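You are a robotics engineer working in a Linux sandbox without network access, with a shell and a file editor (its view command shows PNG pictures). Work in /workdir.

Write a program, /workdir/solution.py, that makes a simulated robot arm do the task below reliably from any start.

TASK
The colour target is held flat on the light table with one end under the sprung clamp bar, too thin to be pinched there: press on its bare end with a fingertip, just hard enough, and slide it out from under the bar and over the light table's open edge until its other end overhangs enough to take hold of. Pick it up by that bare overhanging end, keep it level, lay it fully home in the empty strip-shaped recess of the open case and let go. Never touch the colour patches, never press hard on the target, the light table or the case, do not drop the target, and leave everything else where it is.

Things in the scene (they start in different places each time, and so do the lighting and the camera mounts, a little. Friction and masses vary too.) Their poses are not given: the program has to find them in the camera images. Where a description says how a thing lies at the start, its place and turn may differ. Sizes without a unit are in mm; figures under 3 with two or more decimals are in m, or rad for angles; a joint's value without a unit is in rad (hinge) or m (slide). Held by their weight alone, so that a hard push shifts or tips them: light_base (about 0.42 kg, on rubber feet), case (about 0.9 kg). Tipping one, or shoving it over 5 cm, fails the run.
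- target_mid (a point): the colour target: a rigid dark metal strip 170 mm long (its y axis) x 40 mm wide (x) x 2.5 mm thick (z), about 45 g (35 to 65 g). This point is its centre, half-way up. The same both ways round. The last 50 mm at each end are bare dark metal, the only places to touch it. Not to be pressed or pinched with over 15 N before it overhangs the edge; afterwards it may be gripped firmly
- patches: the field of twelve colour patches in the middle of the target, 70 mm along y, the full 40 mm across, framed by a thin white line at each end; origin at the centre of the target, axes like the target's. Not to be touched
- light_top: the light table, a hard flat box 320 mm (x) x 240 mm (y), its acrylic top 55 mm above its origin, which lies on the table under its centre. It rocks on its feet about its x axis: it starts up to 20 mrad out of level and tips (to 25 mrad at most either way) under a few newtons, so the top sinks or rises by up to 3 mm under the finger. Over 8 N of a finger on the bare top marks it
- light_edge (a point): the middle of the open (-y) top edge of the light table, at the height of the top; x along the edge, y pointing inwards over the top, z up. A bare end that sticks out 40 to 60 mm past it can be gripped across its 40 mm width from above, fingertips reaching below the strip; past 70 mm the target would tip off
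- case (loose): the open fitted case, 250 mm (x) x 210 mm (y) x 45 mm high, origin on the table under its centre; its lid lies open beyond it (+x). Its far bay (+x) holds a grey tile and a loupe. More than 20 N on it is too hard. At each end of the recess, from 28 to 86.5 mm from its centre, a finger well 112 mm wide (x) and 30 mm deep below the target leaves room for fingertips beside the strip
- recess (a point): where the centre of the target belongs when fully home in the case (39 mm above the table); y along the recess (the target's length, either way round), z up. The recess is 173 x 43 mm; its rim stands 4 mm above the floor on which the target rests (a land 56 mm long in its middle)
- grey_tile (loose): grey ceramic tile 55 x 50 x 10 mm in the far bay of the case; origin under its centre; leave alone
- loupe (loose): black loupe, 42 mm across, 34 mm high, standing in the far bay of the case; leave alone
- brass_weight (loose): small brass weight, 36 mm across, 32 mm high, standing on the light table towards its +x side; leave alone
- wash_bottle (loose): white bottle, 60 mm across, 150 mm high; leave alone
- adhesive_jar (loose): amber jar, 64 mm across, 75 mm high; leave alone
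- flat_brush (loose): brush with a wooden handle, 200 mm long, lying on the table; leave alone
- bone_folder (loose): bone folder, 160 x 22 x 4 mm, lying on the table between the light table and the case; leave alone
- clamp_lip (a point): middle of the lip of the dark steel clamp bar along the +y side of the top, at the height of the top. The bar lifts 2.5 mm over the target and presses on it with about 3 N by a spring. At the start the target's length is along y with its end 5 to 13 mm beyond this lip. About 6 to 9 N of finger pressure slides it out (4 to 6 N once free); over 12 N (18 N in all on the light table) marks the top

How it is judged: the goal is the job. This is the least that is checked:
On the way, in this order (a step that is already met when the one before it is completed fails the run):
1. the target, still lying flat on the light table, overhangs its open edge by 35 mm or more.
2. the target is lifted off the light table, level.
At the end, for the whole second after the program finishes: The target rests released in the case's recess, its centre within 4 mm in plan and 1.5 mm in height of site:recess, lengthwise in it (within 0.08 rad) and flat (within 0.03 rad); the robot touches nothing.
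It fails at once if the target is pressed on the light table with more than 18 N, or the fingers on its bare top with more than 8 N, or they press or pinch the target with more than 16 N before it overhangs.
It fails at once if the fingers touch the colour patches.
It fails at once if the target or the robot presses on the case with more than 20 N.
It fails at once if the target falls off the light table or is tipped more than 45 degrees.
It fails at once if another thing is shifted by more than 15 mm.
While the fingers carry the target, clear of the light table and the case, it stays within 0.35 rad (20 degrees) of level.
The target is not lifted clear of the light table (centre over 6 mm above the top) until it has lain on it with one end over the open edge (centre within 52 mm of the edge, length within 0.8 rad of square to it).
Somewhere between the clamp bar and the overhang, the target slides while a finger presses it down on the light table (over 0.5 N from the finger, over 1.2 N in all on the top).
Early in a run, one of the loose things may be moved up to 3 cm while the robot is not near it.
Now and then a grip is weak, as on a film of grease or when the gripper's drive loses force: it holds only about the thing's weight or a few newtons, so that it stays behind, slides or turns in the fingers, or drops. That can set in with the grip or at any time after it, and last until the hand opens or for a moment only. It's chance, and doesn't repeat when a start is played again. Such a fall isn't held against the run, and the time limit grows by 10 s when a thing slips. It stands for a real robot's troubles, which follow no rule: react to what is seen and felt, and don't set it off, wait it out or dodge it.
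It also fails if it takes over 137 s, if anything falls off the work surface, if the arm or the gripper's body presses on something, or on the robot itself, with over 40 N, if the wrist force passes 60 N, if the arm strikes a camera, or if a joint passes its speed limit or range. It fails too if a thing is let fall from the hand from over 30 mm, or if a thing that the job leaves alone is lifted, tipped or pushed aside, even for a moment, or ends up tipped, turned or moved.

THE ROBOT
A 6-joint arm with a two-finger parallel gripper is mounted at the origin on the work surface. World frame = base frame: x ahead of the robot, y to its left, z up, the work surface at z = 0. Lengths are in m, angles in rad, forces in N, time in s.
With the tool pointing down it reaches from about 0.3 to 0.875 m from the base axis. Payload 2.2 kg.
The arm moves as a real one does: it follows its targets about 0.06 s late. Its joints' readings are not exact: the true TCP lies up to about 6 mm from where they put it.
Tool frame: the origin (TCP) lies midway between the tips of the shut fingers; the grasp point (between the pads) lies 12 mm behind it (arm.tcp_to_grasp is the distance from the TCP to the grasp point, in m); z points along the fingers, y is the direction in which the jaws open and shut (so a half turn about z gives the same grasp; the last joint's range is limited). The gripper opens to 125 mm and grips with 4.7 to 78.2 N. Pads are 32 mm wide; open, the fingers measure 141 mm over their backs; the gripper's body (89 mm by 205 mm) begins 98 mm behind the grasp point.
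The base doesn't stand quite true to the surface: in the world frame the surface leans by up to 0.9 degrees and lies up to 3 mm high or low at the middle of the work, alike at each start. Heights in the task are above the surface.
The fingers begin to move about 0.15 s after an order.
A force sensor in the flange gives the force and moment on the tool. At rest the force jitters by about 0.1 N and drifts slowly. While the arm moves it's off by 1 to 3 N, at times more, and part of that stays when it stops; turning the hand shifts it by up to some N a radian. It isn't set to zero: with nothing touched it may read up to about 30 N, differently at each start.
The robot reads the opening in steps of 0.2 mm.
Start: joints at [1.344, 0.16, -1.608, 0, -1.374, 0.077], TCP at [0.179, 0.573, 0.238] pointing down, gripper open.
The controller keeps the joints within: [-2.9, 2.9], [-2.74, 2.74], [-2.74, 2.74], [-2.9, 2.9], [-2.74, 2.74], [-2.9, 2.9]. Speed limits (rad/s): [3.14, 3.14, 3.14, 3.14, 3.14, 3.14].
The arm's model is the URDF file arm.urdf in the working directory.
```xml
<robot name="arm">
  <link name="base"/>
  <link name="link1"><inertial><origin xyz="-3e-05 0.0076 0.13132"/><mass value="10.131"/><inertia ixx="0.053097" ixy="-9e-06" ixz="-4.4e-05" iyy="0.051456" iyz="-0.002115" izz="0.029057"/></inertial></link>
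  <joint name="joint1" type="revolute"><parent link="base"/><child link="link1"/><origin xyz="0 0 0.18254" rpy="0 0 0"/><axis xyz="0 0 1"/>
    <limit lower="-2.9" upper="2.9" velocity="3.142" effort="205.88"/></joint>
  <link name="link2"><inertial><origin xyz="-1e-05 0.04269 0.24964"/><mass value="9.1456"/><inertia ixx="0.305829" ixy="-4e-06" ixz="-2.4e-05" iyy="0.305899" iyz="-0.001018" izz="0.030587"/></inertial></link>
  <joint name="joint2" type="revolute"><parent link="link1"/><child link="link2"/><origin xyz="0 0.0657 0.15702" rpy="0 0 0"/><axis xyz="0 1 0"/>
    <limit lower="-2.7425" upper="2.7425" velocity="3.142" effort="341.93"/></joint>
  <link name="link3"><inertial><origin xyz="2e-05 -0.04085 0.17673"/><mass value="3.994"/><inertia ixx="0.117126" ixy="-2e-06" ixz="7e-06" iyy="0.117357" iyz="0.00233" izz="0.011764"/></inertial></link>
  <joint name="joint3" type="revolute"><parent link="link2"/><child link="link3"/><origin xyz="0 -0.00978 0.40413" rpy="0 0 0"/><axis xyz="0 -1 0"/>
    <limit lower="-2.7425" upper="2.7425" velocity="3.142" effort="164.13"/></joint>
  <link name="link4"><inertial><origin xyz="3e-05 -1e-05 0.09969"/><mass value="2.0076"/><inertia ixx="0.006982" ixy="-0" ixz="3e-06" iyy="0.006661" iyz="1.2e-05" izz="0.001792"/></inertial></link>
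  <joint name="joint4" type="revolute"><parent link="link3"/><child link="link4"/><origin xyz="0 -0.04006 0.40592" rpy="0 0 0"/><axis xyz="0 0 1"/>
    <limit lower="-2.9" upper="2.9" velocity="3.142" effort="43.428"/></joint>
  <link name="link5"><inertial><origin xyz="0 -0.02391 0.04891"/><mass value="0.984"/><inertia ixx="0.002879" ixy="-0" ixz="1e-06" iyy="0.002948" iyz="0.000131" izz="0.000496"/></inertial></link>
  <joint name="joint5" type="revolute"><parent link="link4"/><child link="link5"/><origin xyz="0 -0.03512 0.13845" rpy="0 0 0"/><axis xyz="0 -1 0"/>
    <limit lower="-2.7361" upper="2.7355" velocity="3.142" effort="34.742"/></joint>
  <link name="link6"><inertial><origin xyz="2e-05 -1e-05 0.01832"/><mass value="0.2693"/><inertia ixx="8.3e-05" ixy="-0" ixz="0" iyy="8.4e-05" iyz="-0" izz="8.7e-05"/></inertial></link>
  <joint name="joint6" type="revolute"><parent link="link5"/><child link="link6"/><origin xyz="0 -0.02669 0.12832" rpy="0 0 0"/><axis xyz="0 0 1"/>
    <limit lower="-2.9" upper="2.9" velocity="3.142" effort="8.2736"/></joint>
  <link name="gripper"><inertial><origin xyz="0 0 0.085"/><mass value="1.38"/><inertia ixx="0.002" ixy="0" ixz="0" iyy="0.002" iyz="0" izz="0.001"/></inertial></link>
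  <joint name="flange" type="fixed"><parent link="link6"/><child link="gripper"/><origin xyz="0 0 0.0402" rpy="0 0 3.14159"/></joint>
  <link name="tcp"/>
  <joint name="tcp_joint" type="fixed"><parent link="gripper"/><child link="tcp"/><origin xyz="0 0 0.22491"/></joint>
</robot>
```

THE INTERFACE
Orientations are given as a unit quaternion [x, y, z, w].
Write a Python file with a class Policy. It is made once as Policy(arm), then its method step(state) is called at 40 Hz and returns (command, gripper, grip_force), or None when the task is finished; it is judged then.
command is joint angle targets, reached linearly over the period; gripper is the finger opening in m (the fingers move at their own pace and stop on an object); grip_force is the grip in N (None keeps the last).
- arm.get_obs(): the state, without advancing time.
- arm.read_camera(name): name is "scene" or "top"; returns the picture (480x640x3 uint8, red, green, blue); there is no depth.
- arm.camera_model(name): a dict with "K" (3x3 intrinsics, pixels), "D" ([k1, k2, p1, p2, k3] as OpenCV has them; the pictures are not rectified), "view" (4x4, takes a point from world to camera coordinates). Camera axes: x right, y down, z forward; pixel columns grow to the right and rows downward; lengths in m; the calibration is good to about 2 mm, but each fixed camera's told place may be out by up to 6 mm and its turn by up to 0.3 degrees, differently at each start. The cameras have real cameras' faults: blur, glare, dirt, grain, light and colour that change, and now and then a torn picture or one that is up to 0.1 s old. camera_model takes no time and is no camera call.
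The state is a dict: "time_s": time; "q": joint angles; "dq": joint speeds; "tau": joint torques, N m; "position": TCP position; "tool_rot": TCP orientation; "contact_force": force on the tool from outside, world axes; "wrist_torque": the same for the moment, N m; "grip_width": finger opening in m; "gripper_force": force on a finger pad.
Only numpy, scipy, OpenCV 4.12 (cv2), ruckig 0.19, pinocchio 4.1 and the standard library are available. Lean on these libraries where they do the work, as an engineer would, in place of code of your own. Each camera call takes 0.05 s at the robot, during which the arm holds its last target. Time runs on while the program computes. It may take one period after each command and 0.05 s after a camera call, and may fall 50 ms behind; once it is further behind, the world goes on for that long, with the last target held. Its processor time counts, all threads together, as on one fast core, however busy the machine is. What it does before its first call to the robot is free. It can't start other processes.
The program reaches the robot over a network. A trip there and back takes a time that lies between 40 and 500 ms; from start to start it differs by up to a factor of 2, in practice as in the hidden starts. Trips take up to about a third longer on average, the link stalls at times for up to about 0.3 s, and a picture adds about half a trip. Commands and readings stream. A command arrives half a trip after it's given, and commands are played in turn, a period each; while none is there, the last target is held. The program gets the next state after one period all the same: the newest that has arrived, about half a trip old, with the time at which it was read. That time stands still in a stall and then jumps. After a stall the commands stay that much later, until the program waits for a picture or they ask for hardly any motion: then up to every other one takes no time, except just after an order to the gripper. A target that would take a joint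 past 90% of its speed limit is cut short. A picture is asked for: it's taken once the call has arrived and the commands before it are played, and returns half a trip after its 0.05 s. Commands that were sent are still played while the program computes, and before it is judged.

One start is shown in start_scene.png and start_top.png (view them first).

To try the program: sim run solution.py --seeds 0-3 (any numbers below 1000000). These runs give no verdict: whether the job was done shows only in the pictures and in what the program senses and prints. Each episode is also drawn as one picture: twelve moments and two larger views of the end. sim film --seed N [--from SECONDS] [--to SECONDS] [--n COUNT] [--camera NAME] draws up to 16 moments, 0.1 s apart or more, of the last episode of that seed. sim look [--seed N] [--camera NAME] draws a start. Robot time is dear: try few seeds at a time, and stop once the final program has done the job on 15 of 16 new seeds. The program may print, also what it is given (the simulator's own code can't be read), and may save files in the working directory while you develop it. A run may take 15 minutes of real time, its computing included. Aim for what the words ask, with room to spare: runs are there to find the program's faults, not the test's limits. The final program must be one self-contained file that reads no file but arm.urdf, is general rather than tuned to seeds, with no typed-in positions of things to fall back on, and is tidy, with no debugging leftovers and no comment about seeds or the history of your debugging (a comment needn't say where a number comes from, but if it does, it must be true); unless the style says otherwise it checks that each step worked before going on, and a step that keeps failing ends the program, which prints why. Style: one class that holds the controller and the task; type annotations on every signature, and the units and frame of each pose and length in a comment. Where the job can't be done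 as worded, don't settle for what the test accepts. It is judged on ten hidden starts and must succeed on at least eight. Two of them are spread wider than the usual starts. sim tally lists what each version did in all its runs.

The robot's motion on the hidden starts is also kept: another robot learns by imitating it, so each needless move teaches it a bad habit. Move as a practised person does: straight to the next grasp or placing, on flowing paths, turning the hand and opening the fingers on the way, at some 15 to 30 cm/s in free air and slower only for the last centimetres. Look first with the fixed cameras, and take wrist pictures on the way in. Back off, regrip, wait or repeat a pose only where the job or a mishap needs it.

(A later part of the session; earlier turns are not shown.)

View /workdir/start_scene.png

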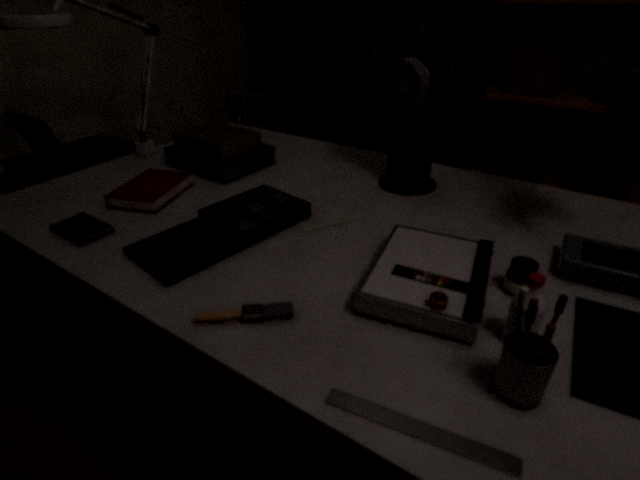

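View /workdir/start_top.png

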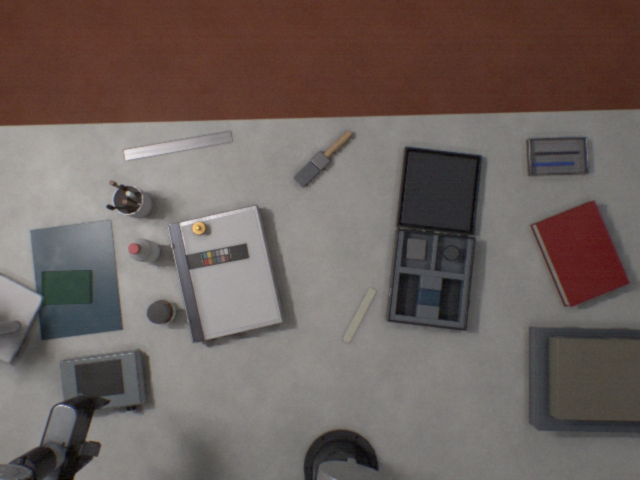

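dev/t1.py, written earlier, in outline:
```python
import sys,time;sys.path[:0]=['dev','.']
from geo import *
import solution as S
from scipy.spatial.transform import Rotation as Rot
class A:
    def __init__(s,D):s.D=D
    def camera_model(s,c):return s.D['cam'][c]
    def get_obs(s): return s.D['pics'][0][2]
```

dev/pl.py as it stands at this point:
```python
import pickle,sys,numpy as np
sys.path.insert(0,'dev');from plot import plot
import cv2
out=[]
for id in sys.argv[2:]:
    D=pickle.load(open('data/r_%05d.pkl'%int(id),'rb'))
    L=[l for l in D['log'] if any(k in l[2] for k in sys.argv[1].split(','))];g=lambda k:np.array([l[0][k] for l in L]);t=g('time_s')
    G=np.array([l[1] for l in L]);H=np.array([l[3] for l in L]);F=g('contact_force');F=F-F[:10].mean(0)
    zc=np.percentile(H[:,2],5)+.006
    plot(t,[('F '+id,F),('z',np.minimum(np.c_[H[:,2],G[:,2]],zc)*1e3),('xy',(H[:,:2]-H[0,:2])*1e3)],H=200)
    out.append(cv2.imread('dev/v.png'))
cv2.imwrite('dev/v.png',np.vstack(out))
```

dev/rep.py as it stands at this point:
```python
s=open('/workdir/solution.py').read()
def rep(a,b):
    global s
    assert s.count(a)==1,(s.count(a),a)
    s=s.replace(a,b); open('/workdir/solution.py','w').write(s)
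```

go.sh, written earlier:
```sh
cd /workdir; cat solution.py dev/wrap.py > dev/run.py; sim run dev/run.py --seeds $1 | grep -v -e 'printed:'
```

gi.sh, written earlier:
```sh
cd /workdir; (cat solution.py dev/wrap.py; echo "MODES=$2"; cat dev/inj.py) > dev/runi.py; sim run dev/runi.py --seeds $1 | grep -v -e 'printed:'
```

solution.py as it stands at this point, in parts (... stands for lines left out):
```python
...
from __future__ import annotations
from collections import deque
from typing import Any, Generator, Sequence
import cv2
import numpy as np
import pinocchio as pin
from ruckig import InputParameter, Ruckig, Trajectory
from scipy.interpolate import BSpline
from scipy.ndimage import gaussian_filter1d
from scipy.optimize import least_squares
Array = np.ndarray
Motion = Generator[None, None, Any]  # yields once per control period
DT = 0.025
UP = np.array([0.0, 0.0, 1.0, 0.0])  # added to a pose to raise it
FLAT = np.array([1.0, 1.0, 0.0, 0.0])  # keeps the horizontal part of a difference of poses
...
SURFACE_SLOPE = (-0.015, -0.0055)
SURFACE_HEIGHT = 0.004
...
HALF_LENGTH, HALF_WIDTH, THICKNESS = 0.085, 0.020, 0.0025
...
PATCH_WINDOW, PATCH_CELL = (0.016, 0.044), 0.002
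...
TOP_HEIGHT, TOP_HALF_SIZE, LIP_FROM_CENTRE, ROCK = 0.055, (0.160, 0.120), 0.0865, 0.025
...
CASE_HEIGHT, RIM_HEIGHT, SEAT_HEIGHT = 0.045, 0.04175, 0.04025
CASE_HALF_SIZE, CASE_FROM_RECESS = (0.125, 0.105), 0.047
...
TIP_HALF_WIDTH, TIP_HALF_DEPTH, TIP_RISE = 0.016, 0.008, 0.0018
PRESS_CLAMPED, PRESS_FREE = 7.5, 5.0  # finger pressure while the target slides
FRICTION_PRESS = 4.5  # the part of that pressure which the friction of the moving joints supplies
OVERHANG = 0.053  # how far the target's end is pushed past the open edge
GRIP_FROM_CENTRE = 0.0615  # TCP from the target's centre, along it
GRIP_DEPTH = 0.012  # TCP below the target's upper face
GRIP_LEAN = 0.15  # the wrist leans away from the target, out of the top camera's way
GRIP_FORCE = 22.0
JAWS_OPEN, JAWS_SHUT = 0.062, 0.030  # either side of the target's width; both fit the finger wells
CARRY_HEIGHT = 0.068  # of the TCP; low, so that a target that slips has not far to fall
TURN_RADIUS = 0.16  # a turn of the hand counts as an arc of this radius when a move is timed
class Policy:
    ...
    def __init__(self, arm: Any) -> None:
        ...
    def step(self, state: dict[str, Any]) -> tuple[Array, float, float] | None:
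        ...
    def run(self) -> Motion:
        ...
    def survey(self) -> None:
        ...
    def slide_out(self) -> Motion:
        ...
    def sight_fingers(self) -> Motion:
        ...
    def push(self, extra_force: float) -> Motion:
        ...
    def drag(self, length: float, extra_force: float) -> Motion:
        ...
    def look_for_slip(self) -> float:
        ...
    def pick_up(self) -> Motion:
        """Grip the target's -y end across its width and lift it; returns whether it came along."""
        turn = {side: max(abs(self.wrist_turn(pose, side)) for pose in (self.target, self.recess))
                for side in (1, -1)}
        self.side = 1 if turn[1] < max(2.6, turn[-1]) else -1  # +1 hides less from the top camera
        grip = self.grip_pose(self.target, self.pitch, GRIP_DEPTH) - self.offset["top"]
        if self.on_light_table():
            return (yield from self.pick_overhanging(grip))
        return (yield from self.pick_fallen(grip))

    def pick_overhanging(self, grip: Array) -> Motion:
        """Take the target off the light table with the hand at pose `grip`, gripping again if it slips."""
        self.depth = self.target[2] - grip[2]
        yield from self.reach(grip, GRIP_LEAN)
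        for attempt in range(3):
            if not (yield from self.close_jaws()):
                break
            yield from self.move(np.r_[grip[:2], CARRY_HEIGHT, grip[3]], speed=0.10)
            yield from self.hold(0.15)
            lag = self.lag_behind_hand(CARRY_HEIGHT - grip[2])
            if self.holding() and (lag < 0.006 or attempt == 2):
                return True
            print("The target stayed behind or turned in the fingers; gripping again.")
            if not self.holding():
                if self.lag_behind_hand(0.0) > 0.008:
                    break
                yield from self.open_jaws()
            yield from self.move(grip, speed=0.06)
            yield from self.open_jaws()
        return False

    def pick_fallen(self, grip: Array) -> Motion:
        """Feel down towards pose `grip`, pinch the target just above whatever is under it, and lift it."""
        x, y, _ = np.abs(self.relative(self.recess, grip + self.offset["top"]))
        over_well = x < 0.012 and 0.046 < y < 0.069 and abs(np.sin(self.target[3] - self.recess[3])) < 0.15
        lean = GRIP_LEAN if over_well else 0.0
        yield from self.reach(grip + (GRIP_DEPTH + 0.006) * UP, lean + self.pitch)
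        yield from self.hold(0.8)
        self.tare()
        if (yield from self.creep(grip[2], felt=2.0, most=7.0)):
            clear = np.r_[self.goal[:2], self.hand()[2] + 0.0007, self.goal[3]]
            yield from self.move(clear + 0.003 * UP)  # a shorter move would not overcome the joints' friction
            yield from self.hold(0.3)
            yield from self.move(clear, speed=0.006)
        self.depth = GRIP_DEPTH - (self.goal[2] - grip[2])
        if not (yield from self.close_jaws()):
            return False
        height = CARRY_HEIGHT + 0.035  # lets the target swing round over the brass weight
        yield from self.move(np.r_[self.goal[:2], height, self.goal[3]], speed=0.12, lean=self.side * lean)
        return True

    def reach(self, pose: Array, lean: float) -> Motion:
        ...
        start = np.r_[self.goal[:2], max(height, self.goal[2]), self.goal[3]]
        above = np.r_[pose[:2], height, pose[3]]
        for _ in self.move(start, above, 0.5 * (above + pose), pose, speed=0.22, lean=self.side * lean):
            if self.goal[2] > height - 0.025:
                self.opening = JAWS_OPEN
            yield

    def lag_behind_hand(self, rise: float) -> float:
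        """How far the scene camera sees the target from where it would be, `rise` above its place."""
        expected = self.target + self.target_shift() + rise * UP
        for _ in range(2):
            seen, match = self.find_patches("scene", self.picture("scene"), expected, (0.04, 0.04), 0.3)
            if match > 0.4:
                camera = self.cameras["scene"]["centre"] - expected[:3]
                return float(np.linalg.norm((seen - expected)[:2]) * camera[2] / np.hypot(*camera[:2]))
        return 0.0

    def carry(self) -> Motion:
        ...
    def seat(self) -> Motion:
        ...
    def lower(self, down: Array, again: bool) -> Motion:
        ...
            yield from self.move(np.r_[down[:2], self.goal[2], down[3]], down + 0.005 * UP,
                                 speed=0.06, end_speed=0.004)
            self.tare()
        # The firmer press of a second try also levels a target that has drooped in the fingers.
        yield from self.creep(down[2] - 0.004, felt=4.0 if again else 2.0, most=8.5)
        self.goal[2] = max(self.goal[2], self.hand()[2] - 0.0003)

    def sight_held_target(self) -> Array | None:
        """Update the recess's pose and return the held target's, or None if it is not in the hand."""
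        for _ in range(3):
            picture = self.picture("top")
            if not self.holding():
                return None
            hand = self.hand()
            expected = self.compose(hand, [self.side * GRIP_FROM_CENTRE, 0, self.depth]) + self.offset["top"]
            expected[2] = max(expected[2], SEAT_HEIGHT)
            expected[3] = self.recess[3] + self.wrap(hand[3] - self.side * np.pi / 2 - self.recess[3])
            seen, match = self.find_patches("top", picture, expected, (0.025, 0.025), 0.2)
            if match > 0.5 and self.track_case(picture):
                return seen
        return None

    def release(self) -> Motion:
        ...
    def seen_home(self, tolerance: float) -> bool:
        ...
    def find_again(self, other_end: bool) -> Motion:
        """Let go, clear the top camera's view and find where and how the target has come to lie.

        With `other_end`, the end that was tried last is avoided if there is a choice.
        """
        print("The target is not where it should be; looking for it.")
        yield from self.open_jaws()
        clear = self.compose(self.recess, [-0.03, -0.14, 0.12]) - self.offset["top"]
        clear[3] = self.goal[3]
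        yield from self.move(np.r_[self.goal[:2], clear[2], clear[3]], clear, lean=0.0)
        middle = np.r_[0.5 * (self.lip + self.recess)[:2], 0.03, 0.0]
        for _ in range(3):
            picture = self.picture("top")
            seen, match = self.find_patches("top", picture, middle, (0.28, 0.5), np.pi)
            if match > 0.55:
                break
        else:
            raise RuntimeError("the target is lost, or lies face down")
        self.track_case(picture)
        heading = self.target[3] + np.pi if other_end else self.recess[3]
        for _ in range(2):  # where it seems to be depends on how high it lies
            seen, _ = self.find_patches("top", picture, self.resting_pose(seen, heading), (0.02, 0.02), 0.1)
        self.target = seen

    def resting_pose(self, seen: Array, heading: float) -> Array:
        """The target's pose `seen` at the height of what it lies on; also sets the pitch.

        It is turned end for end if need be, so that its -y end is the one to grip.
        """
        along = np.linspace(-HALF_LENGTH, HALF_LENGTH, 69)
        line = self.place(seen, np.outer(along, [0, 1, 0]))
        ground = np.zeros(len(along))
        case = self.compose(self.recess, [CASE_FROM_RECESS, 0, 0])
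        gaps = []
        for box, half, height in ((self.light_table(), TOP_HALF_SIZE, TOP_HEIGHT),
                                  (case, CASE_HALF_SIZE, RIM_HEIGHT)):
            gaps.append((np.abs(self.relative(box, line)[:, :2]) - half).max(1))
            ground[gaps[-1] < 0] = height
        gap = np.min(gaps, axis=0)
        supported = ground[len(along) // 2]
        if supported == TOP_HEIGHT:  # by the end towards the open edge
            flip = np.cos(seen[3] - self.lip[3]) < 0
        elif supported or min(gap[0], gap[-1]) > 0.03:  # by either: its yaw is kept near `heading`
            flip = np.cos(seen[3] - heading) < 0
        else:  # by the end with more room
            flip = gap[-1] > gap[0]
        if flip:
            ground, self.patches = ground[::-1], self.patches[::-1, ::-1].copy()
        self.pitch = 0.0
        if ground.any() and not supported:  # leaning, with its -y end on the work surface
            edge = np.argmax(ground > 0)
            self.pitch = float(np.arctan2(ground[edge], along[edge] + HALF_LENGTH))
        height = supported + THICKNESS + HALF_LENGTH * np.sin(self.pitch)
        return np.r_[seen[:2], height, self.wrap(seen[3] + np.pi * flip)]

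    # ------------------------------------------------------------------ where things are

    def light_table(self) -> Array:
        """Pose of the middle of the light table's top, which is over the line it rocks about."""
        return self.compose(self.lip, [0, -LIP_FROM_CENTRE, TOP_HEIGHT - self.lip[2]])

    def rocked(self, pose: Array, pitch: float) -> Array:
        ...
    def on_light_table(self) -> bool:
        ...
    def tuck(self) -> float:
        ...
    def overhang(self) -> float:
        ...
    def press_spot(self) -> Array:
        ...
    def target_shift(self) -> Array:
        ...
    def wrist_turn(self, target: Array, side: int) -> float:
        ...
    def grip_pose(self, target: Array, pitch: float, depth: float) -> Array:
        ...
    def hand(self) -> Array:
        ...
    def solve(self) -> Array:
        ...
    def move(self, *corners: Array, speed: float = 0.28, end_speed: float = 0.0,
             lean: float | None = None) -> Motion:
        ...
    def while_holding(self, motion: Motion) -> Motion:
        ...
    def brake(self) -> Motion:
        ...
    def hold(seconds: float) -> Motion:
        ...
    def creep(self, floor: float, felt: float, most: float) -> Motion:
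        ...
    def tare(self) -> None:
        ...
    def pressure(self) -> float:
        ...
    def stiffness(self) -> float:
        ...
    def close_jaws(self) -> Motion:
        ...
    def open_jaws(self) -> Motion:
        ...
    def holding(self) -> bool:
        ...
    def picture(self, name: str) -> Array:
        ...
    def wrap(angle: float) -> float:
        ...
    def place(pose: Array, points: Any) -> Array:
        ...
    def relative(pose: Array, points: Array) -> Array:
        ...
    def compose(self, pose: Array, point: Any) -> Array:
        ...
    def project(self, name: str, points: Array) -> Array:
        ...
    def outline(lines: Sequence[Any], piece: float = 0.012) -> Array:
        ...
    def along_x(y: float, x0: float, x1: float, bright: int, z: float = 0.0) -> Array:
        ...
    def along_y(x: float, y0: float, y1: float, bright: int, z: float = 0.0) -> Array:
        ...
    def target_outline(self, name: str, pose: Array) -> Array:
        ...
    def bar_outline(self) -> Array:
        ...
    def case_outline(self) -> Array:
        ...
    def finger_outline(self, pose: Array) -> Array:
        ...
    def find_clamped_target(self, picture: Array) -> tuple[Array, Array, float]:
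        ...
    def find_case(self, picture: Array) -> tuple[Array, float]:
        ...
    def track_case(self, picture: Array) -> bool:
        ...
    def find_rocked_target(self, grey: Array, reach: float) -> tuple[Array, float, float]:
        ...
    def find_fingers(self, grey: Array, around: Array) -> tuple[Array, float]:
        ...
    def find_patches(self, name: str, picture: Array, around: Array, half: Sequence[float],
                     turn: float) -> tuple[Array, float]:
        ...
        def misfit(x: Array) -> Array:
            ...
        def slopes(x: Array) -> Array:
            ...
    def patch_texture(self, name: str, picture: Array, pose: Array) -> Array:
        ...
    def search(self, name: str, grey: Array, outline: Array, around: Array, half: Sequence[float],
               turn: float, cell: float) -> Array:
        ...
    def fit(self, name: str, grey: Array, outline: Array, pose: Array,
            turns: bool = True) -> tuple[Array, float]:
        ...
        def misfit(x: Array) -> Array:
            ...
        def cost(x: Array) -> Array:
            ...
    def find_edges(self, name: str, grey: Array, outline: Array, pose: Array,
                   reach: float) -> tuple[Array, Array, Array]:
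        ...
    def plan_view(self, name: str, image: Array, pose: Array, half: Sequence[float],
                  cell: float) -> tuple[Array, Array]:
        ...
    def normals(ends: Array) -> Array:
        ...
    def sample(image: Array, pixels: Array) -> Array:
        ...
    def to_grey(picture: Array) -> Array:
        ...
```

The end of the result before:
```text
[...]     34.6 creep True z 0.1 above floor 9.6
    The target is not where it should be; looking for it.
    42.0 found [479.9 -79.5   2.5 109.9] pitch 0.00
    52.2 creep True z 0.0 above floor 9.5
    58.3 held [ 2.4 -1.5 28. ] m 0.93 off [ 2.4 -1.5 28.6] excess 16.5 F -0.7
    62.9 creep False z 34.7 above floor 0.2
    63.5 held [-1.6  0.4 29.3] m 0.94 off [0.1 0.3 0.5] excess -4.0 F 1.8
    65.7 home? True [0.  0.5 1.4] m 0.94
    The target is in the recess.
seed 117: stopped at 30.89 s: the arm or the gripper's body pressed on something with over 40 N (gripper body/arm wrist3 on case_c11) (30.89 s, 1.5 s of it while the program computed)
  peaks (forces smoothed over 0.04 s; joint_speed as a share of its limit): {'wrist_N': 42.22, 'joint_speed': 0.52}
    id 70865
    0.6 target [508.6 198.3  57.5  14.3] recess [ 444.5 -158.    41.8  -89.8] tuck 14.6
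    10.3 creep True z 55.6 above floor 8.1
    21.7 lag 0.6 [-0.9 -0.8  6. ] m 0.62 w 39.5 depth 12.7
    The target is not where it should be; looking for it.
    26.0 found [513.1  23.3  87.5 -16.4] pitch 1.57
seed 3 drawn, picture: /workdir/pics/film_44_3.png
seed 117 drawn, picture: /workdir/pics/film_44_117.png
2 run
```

```bash
cd /workdir; python3 - <<'E'
import sys;sys.path[:0]=['dev','.']
from t1 import *
T=[]
for id,ii in ((32713,(3,4,5,6)),(67841,(4,5,6,7)),(76882,(3,4)),(74958,(3,4))):
    D=pickle.load(open('data/r_%05d.pkl'%id,'rb'));P=S.Policy(A(D))
    for i in ii:
        c,im,o,g=D['pics'][i];T.append(draw(P,c,cv2.GaussianBlur(im,(0,0),.6),[],g+[0,.04*(i>3),0,0],48,4))
cv2.imwrite('dev/v2.png',np.vstack([np.hstack(T[i:i+4]) for i in(0,4,8)]))
D=pickle.load(open('data/r_52006.pkl','rb'))
print([(round(x[0]['time_s'],1),round(x[3][2]*1e3,1),round(x[0]['grip_width']*1e3,1),round(x[0]['contact_force'][2],1)) for x in D['log'] if 34.4<x[0]['time_s']<39][::5])
E
python3 dev/pl.py carry,seat,release 67841
```

View /workdir/dev/v2.png

View /workdir/dev/v.png

```text
[(34.4, np.float64(0.5), 62.0, np.float64(0.3)), (34.6, np.float64(0.1), 62.0, np.float64(0.3)), (34.7, np.float64(0.0), 62.0, np.float64(4.7)), (34.8, np.float64(0.0), 62.0, np.float64(4.4)), (35.0, np.float64(0.0), 62.0, np.float64(8.6)), (35.1, np.float64(-0.0), 62.0, np.float64(8.9)), (35.2, np.float64(0.0), 62.0, np.float64(6.6)), (35.3, np.float64(2.5), 62.0, np.float64(0.2)), (35.5, np.float64(2.7), 62.0, np.float64(-0.2)), (35.5, np.float64(2.9), 62.0, np.float64(0.2)), (35.7, np.float64(3.0), 62.0, np.float64(-0.1)), (35.8, np.float64(3.2), 62.0, np.float64(-0.2)), (36.0, np.float64(3.2), 62.0, np.float64(0.2)), (36.1, np.float64(2.2), 62.0, np.float64(-0.2)), (36.2, np.float64(1.4), 62.0, np.float64(-0.3)), (36.3, np.float64(0.9), 62.0, np.float64(-0.0)), (36.4, np.float64(0.9), 61.6, np.float64(-0.3)), (36.6, np.float64(0.9), 54.4, np.float64(0.4)), (36.6, np.float64(0.9), 51.2, np.float64(-0.2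)), (36.8, np.float64(0.9), 42.6, np.float64(-0.2)), (37.0, np.float64(0.9), 39.7, np.float64(-0.6)), (37.0, np.float64(0.9), 39.7, np.float64(-0.6)), (37.2, np.float64(0.9), 40.0, np.float64(-0.3)), (37.3, np.float64(0.9), 40.0, np.float64(-0.4)), (37.5, np.float64(0.9), 40.0, np.float64(0.3)), (37.6, np.float64(1.1), 40.0, np.float64(-1.0)), (37.6, np.float64(4.7), 40.0, np.float64(-0.6)), (37.8, np.float64(25.8), 30.5, np.float64(-0.3)), (38.0, np.float64(41.4), 30.0, np.float64(-1.1)), (38.0, np.float64(51.0), 30.0, np.float64(0.2)), (38.1, np.float64(62.6), 30.0, np.float64(-1.4)), (38.2, np.float64(74.3), 30.0, np.float64(-0.4)), (38.4, np.float64(94.1), 30.0, np.float64(-0.2)), (38.5, np.float64(102.0), 30.0, np.float64(1.2)), (38.7, np.float64(103.0), 30.0, np.float64(-0.3)), (38.8, np.float64(103.2), 30.0, np.float64(-0.0)), (39.0, np.float64(103.3), 31.3, np.float64(-0.1))]
```

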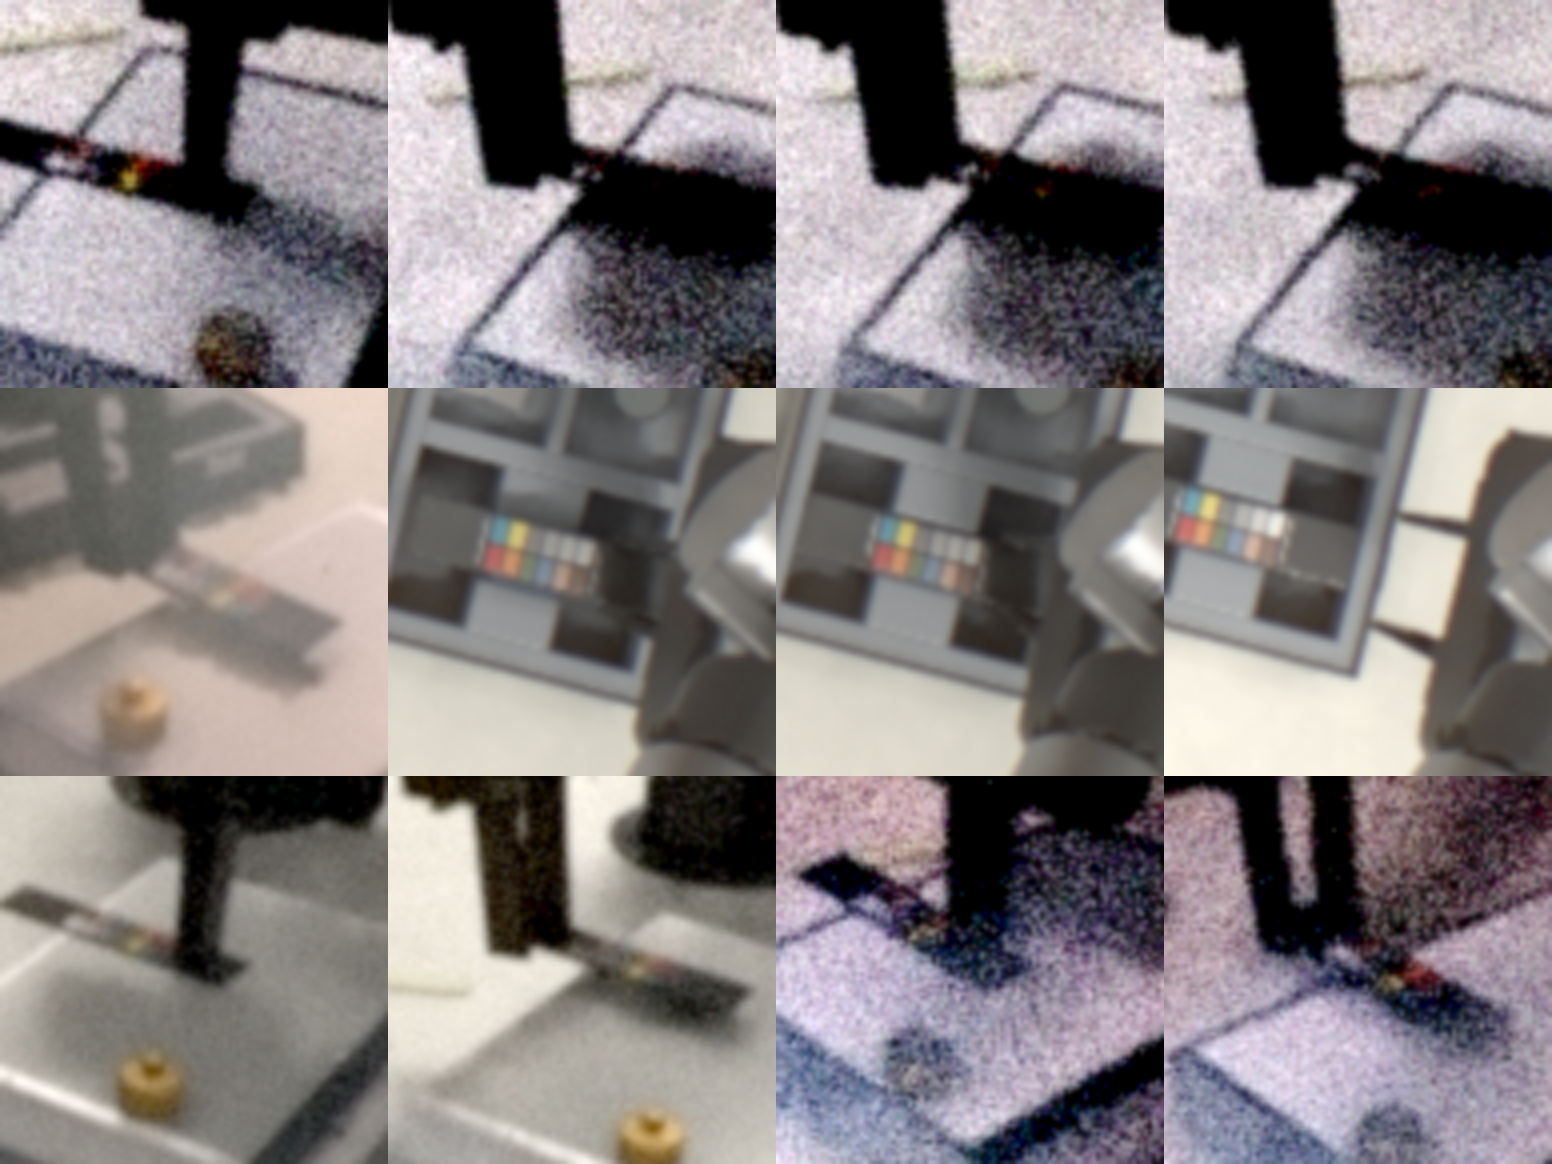

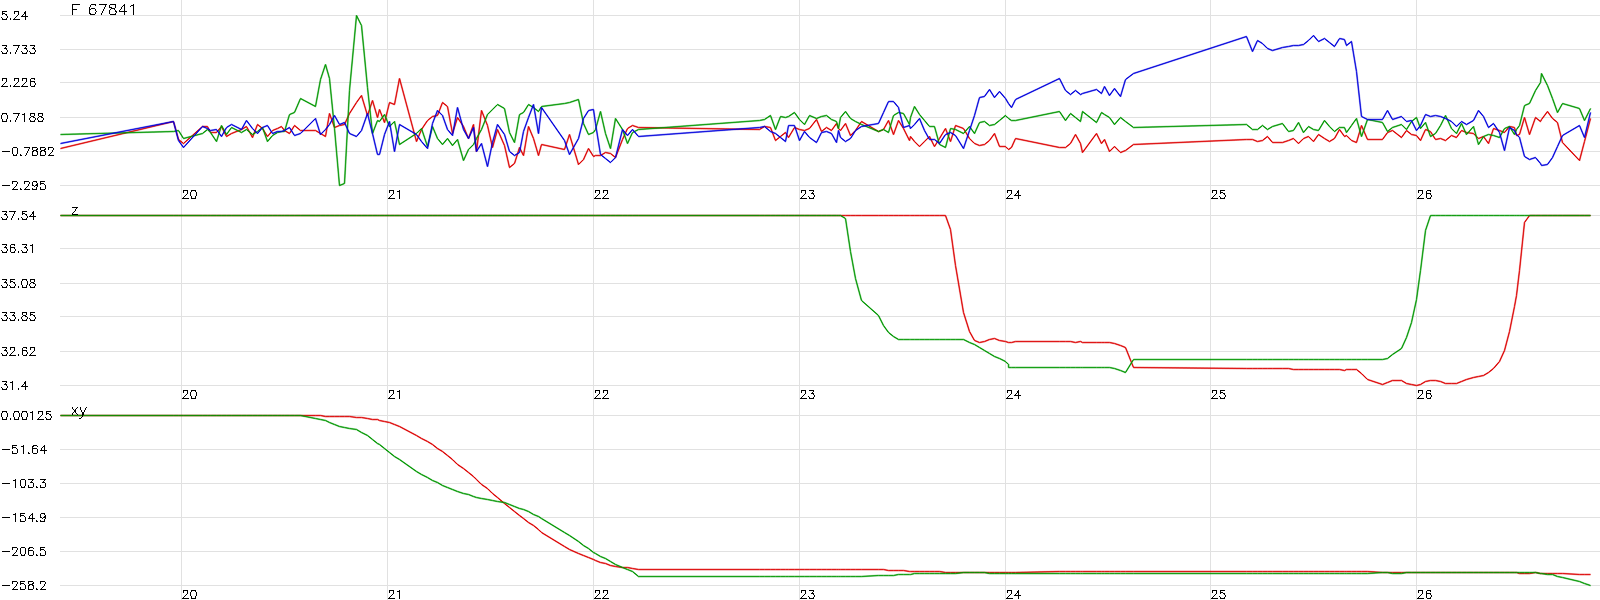

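```bash
cd /workdir; python3 - <<'E'
import pickle,numpy as np
from scipy.spatial.transform import Rotation as Rot
np.set_printoptions(precision=2,suppress=True)
for id in (67841,69178,50223,74958,32713,43450,28397,45814,76882,69953,33116,45877):
    D=pickle.load(open('data/r_%05d.pkl'%id,'rb'));L=D['log']
    i=max(k for k,l in enumerate(L) if 'open_jaws' in l[2] and 'open_jaws' not in L[k-1][2]);j=max(k for k,l in enumerate(L[:i]) if 'seat' in l[2] and 'seat' not in L[k-1][2])
    W=lambda a,b:np.mean([np.r_[l[0]['contact_force'],l[0]['wrist_torque']] for l in L[a:b]],0)
    w=W(i+1,i+12)-W(j+1,j+12);R=Rot.from_quat(L[i+3][0]['tool_rot']).as_matrix()
    M=w[3:]+np.cross(-0.22491*R[:,2],w[:3]);y=L[i][3][3];ex=np.array([np.cos(y),np.sin(y),0]);ey=np.array([-np.sin(y),np.cos(y),0])
    print(id,'F',w[:3],'lever along %.0f across %.0f'%(-M@ey/w[2]*1e3,M@ex/w[2]*1e3), 'raw %.0f'%(-w[3:]@ey/w[2]*1e3))
E
bash dev/go.sh 203
```

```text
67841 F [-0.4  -0.39  3.86] lever along 88 across -23 raw 91
69178 F [0.24 0.11 4.13] lever along 58 across 3 raw 95
50223 F [-0.88  0.05  6.87] lever along 40 across -2 raw 69
74958 F [-1.24  0.11  6.32] lever along 51 across 14 raw 75
32713 F [-0.49 -0.33  3.65] lever along 109 across -25 raw 121
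43450 F [-0.63  1.37  7.83] lever along 35 across -1 raw 111
28397 F [-0.7  -0.19  7.51] lever along 46 across 18 raw 72
45814 F [-0.   -0.57  1.94] lever along 89 across -2 raw 56
76882 F [-0.22  0.48  4.42] lever along 53 across 28 raw 108
69953 F [-0.25  0.56  7.25] lever along 47 across 27 raw 63
33116 F [-0.25  0.99  6.92] lever along 38 across 18 raw 70
45877 F [-0.53  0.23  6.03] lever along 44 across 8 raw 51
seed 203: ran (31.0 s, 0.25 s of it while the program computed)
  peaks (forces smoothed over 0.04 s; joint_speed as a share of its limit): {'wrist_N': 9.55, 'joint_speed': 0.5}
    id 67841
    0.4 target [620.6 125.7  57.5 -55.7] recess [ 389.4 -222.    41.8 -280.3] tuck 11.5
    4.8 offs [-0.8 13.9] [ 3.2 -1.2] pitch -13 q 1.00 1.00
    9.1 creep True z 55.5 above floor 8.0
    10.2 drag True F min/med/max [3.3 6.5 8.8]
    11.0 slip [  1.2   0.    0.3 -25. ] q 0.80 over -37.2
    14.2 drag True F min/med/max [5.5 6.9 8.8]
    14.8 slip [-0.3 -1.2  1.4  7.4] q 0.90 over 53.0
    19.9 lag 1.4 [-0.4 -2.3 31.6] m 0.69 w 39.5 depth 12.1
    22.7 held [ 3.4 -3.3 18.7] m 0.94 off [ 3.6 -3.5 17. ] excess 27.0 F -0.9
    26.5 creep True z 28.9 above floor 4.7
    27.1 held [-1.1 -0.2 17.6] m 0.93 off [ 0.2 -0.  -0.7] excess 0.2 F 6.5
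    29.5 home? True [  0.6   0.  -11.8] m 0.96
    The target is in the recess.
seed 203 drawn, picture: /workdir/pics/film_45_203.png
1 run
```

```bash
cd /workdir; python3 - <<'E'
import sys;sys.path.insert(0,'dev');from rep import rep
def between(a,b):
    t=open('solution.py').read(); return t[t.index(a):t.index(b)]
rep('''            lag = self.lag_behind_hand(CARRY_HEIGHT - grip[2])
            if self.holding() and (lag < 0.006 or attempt == 2):
                return True
            print("The target stayed behind or turned in the fingers; gripping again.")
            if not self.holding():
                if self.lag_behind_hand(0.0) > 0.008:
                    break
                yield from self.open_jaws()
''','''            picture = self.picture("scene")
            if self.holding():
                sag = self.displacement(picture, CARRY_HEIGHT - grip[2])
                if sag is None or sag < 0.006 or attempt == 2:
                    return True
                print("The target has turned in the fingers; gripping again.")
            else:
                shift = self.displacement(picture, 0.0)
                if shift is None or shift > 0.005:
                    break
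                print("The target has stayed behind; gripping again.")
                yield from self.open_jaws()
''')
rep(between('    def lag_behind_hand','    def carry'),'''    def displacement(self, picture: Array, rise: float) -> float | None:
        """How far a scene picture shows the target from being `rise` above its place, as a height.

        None if its patches cannot be made out there, as in the hand's shadow in dim light.
        """
        expected = self.target + self.target_shift() + rise * UP
        seen, match = self.find_patches("scene", picture, expected, (0.022, 0.022), 0.3)
        if match < 0.56:
            return None
        eye = self.relative(expected, self.cameras["scene"]["centre"])
        return float(np.linalg.norm((seen - expected)[:2]) * eye[2] / np.hypot(*eye[:2]))

''')
rep("        if self.on_light_table():\n            return (yield","        if self.on_light_table() and self.overhang() < 0.068:\n            return (yield")
rep("self.hand()[2] + 0.0007","self.hand()[2] + 0.0002")
rep("            if match > 0.55:\n                break","            if match > 0.6:\n                break")
rep('''        gap = np.min(gaps, axis=0)
''','''        gap = np.min(gaps, axis=0)
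''')
rep(between("        supported = ground[len","    # ------------------------------------------------------------------ where"),'''        # It rests on the two points, one either side of its centre, that hold the centre highest.
        y0, y1 = along[along < 0, None], along[along > 0]
        z0, z1 = ground[along < 0, None], ground[along > 0]
        slopes = (z1 - z0) / (y1 - y0)
        heights = z0 - slopes * y0
        pitch, height = float(np.arctan(slopes.flat[heights.argmax()])), heights.max()
        if abs(pitch) > 0.55:
            raise RuntimeError("the target has fallen so that it stands too steeply to be picked up")
        if abs(pitch) > 0.01:  # by the lower end
            flip = pitch < 0
        elif height > CASE_HEIGHT:  # by the end towards the light table's open edge
            flip = np.cos(seen[3] - self.lip[3]) < 0
        elif height > 0 or min(gap[0], gap[-1]) > 0.03:  # by either: its yaw is kept near `heading`
            flip = np.cos(seen[3] - heading) < 0
        else:  # by the end with more room
            flip = gap[-1] > gap[0]
        if flip:
            self.patches = self.patches[::-1, ::-1].copy()
        self.pitch = abs(pitch)
        return np.r_[seen[:2], height + THICKNESS, self.wrap(seen[3] + np.pi * flip)]

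''')
rep("np.linspace(-HALF_LENGTH, HALF_LENGTH, 69)","np.linspace(-HALF_LENGTH, HALF_LENGTH, 70)")
w=open('dev/wrap.py').read()
i=w.index('    def lag_behind');j=w.index('    def sight_held')
w=w[:i]+'''    def displacement(s,p,h):
        r=super().displacement(p,h); print(s.T(),'lag',r and round(r*1e3,1),s._pd*1e3,'m %.2f w %.1f depth %.1f'%(s._m,s.state['grip_width']*1e3,s.depth*1e3)); return r
'''+w[j:]
open('dev/wrap.py','w').write(w)
E
bash dev/gi.sh 117,0,3,2 "{70865:('drop',0.085,8,.05,None),45877:('drop',0.31,8,.05,None),52006:('drop',0.075,8,.05,None),33116:('drop',0.28,3,.041,None)}" | grep -v -e drag -e ' slip' -e offs
```

```text
seed 117: ran (79.98 s, 5.48 s of it while the program computed)
  peaks (forces smoothed over 0.04 s; joint_speed as a share of its limit): {'wrist_N': 8.97, 'joint_speed': 0.52}
    id 70865
    0.6 target [508.6 198.3  57.5  14.3] recess [ 444.5 -158.    41.8  -89.8] tuck 14.6
    10.3 creep True z 55.6 above floor 8.1
    21.7 lag 5.3 [  9.    3.3 -56.6] m 0.71 w 39.5 depth 12.6
    The target is not where it should be; looking for it.
    26.0 found [515.9  21.5  53.  -29.2] pitch 0.10
    35.4 creep True z 46.1 above floor 11.3
    The target is not where it should be; looking for it.
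    42.8 found [516.1  20.2  53.  -47.4] pitch 0.10
    52.5 creep True z 45.9 above floor 11.2
    The target is not where it should be; looking for it.
    59.8 found [516.   20.5  53.  -45.7] pitch 0.10
    69.7 creep True z 46.1 above floor 11.4
    The target is not where it should be; looking for it.
    77.1 found [516.1  20.4  53.  -44. ] pitch 0.10
seed 0: ran (80.63 s, 2.92 s of it while the program computed)
  peaks (forces smoothed over 0.04 s; joint_speed as a share of its limit): {'wrist_N': 9.24, 'joint_speed': 0.58}
    id 45877
    0.5 target [ 616.5  123.1   57.5 -144.2] recess [ 432.8 -362.5   41.8   21. ] tuck 13.6
    9.8 creep True z 55.5 above floor 8.0
    21.1 lag 2.1 [-1.5 -3.2  5.6] m 0.75 w 39.5 depth 12.7
    The target is not where it should be; looking for it.
    26.5 found [  441.5  -179.     24.  -3109.3] pitch 0.25
    41.1 creep True z 3.9 above floor 7.0
    The target is not where it should be; looking for it.
    49.2 found [  438.4  -177.6    24.  -3109.4] pitch 0.25
    63.3 creep True z 3.9 above floor 7.0
    71.1 held [-0.3 -5.   1. ] m 0.90 off [-0.1 -4.4  2.3] excess 19.5 F -2.2
    75.8 creep True z 33.7 above floor 2.3
    76.4 held [ 0.1 -0.   2.4] m 0.91 off [ 0.5 -0.2  1.1] excess -2.1 F 7.0
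    78.9 home? True [0.9 0.1 1.1] m 0.92
    The target is in the recess.
seed 3: ran (84.16 s, 5.53 s of it while the program computed)
  peaks (forces smoothed over 0.04 s; joint_speed as a share of its limit): {'wrist_N': 15.26, 'joint_speed': 0.53}
    id 52006
    0.4 target [437.6 296.7  57.5 -12.5] recess [ 532.5 -349.3   41.8   90.1] tuck 8.6
    8.7 creep True z 55.3 above floor 7.8
    19.3 lag 0.8 [ 0.7 -1.3  9.2] m 0.70 w 39.7 depth 10.9
    The target is not where it should be; looking for it.
    24.3 found [443.6  55.4   2.5  32.3] pitch 0.00
    35.5 creep True z 0.2 above floor 9.7
    The target is not where it should be; looking for it.
    43.4 found [452.6  56.1   2.5  36.9] pitch 0.00
    54.3 creep True z 0.1 above floor 9.6
    The target is not where it should be; looking for it.
    62.2 found [461.7  56.7   2.5  46.2] pitch 0.00
    73.4 creep True z 0.1 above floor 9.6
    The target is not where it should be; looking for it.
    81.2 found [467.1  57.5   2.5  53.7] pitch 0.00
seed 2: ran (33.6 s, 0.23 s of it while the program computed)
  peaks (forces smoothed over 0.04 s; joint_speed as a share of its limit): {'wrist_N': 9.66, 'joint_speed': 0.54}
    id 33116
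    0.3 target [ 456.5  130.6   57.5 -144.8] recess [ 452.5 -366.7   41.8  110. ] tuck 8.8
    8.8 creep True z 55.7 above floor 8.2
    19.0 lag 0.8 [-1.  -1.   7.5] m 0.63 w 39.5 depth 12.7
    21.9 held [ 1.8 -2.  -8.9] m 0.94 off [ 1.5 -1.7 -9.7] excess 27.3 F -1.2
    22.8 creep True z 35.9 above floor 12.3
    23.4 held [ 0.3 -1.  -6.9] m 0.96 off [-0.5 -1.   3.8] excess 5.2 F 5.7
    26.1 creep True z 33.0 above floor 9.5
    26.6 held [ 0.6 -1.2  2.2] m 0.95 off [ 0.5 -0.3  8.1] excess 4.4 F 4.4
    29.2 creep True z 32.0 above floor 8.5
    29.7 held [ 0.3 -1.2  0.1] m 0.95 off [ 0.3 -0.5 -1.8] excess 3.9 F 4.6
    32.1 home? True [ 0.4 -1.6 -6.3] m 0.95
    The target is in the recess.
seed 0 drawn, picture: /workdir/pics/film_49_0.png
seed 2 drawn, picture: /workdir/pics/film_49_2.png
seed 3 drawn, picture: /workdir/pics/film_49_3.png
seed 117 drawn, picture: /workdir/pics/film_49_117.png
4 run
```

```bash
cd /workdir; python3 - <<'E'
import sys;sys.path[:0]=['dev','.']
from t1 import *
T=[]
for id,c0 in ((70865,[.516,.02,.05]),(45877,[.44,-.18,.02]),(52006,[.45,.055,0])):
    D=pickle.load(open('data/r_%05d.pkl'%id,'rb'));P=S.Policy(A(D))
    c,im,o,g=D['pics'][5];T.append(draw(P,c,im,[],np.array(c0),60,5))
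    L=D['log'];i=[k for k,l in enumerate(L) if 'pick_fallen/close' in l[2] and 'pick_fallen/close' not in L[k-1][2]]
    for k in i[:2]: print(id,[(round(x[0]['time_s'],1),round(float(x[3][2])*1e3,1),round(x[0]['grip_width']*1e3,1),round(x[0]['gripper_force'])) for x in L[k+25:k+90:4]])
cv2.imwrite('dev/v2.png',np.hstack(T))
E
sim film --seed 3 --from 32 --to 41 --n 9
```

View /workdir/dev/v2.png

```text
70865 [(37.3, 46.7, 60.7, 0), (37.4, 46.7, 55.7, 0), (37.5, 46.7, 50.8, 0), (37.5, 46.7, 50.1, 0), (37.6, 46.7, 46.7, 0), (37.8, 46.4, 38.2, 0), (37.9, 46.3, 31.5, 0), (38.0, 46.3, 30.2, 0), (38.1, 46.3, 30.0, 0), (38.2, 46.3, 30.0, 0), (38.3, 46.3, 30.0, 0), (38.4, 46.3, 30.0, 0), (38.5, 46.3, 30.0, 0), (38.6, 46.3, 30.0, 0), (38.7, 46.3, 30.0, 0), (38.8, 46.2, 30.0, 0), (38.9, 46.2, 30.0, 0)]
70865 [(54.4, 46.5, 61.6, 0), (54.5, 46.5, 60.7, 0), (54.6, 46.5, 56.2, 0), (54.7, 46.5, 49.2, 0), (54.9, 46.5, 42.6, 0), (55.0, 46.4, 37.2, 0), (55.0, 46.2, 32.8, 1), (55.1, 46.1, 30.7, 1), (55.2, 46.0, 30.2, 1), (55.3, 46.0, 30.0, 1), (55.4, 46.0, 30.0, 1), (55.5, 46.0, 30.0, 1), (55.6, 46.0, 30.0, 1), (55.7, 46.0, 30.0, 1), (55.9, 46.0, 30.0, 1), (55.9, 46.0, 30.0, 1), (56.0, 46.0, 30.0, 1)]
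45877 [(43.0, 4.2, 62.0, 0), (43.1, 4.3, 58.1, 0), (43.2, 4.2, 53.4, 0), (43.3, 4.2, 50.3, 0), (43.4, 4.3, 45.4, 0), (43.5, 4.3, 40.4, 0), (43.6, 4.3, 39.5, 22), (43.7, 4.3, 40.0, 5), (43.8, 4.3, 40.0, 1), (43.9, 4.3, 40.0, 1), (44.0, 4.3, 40.0, 1), (44.1, 4.3, 40.0, 1), (44.2, 4.5, 40.0, 1), (44.3, 4.8, 40.0, 1), (44.4, 9.4, 39.1, 0), (44.5, 24.7, 30.2, 0), (44.5, 26.3, 30.2, 0)]
45877 [(65.2, 4.2, 61.6, 0), (65.3, 4.1, 57.7, 0), (65.4, 4.2, 50.8, 0), (65.5, 4.2, 45.4, 0), (65.6, 4.2, 43.4, 0), (65.6, 4.2, 43.4, 0), (65.8, 4.2, 39.5, 22), (65.9, 4.2, 39.5, 22), (66.0, 4.2, 39.5, 22), (66.1, 4.2, 39.5, 22), (66.2, 4.2, 39.5, 22), (66.3, 4.2, 39.5, 22), (66.4, 4.2, 39.5, 22), (66.4, 4.2, 39.5, 22), (66.5, 5.8, 39.5, 22), (66.7, 17.1, 39.5, 22), (66.8, 30.1, 39.5, 22)]
52006 [(37.5, 0.4, 61.6, 0), (37.5, 0.5, 59.0, 0), (37.6, 0.5, 55.7, 0), (37.7, 0.5, 49.2, 0), (37.9, 0.4, 43.0, 0), (38.0, 0.6, 38.4, 24), (38.0, 2.1, 34.3, 8), (38.1, 2.3, 32.0, 17), (38.2, 2.4, 30.7, 17), (38.3, 2.4, 30.5, 15), (38.4, 2.4, 30.5, 17), (38.5, 2.4, 30.5, 16), (38.6, 2.6, 30.2, 2), (38.8, 11.2, 30.0, 0), (38.9, 24.3, 30.0, 0), (39.0, 38.1, 30.0, 0), (39.0, 48.8, 30.0, 0)]
52006 [(56.2, 0.4, 59.0, 0), (56.2, 0.4, 55.3, 0), (56.4, 0.4, 47.5, 0), (56.5, 0.4, 43.4, 0), (56.6, 0.4, 39.1, 15), (56.7, 2.2, 33.5, 13), (56.8, 2.3, 31.1, 16), (56.9, 2.3, 30.5, 15), (57.0, 2.3, 30.5, 16), (57.1, 2.4, 30.5, 16), (57.1, 2.5, 30.2, 8), (57.3, 10.2, 30.0, 0), (57.4, 23.2, 30.0, 0), (57.5, 30.9, 30.0, 0), (57.6, 43.0, 30.0, 0), (57.7, 58.5, 30.0, 0), (57.8, 68.3, 30.0, 0)]
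picture: /workdir/pics/part_2_3.png
```

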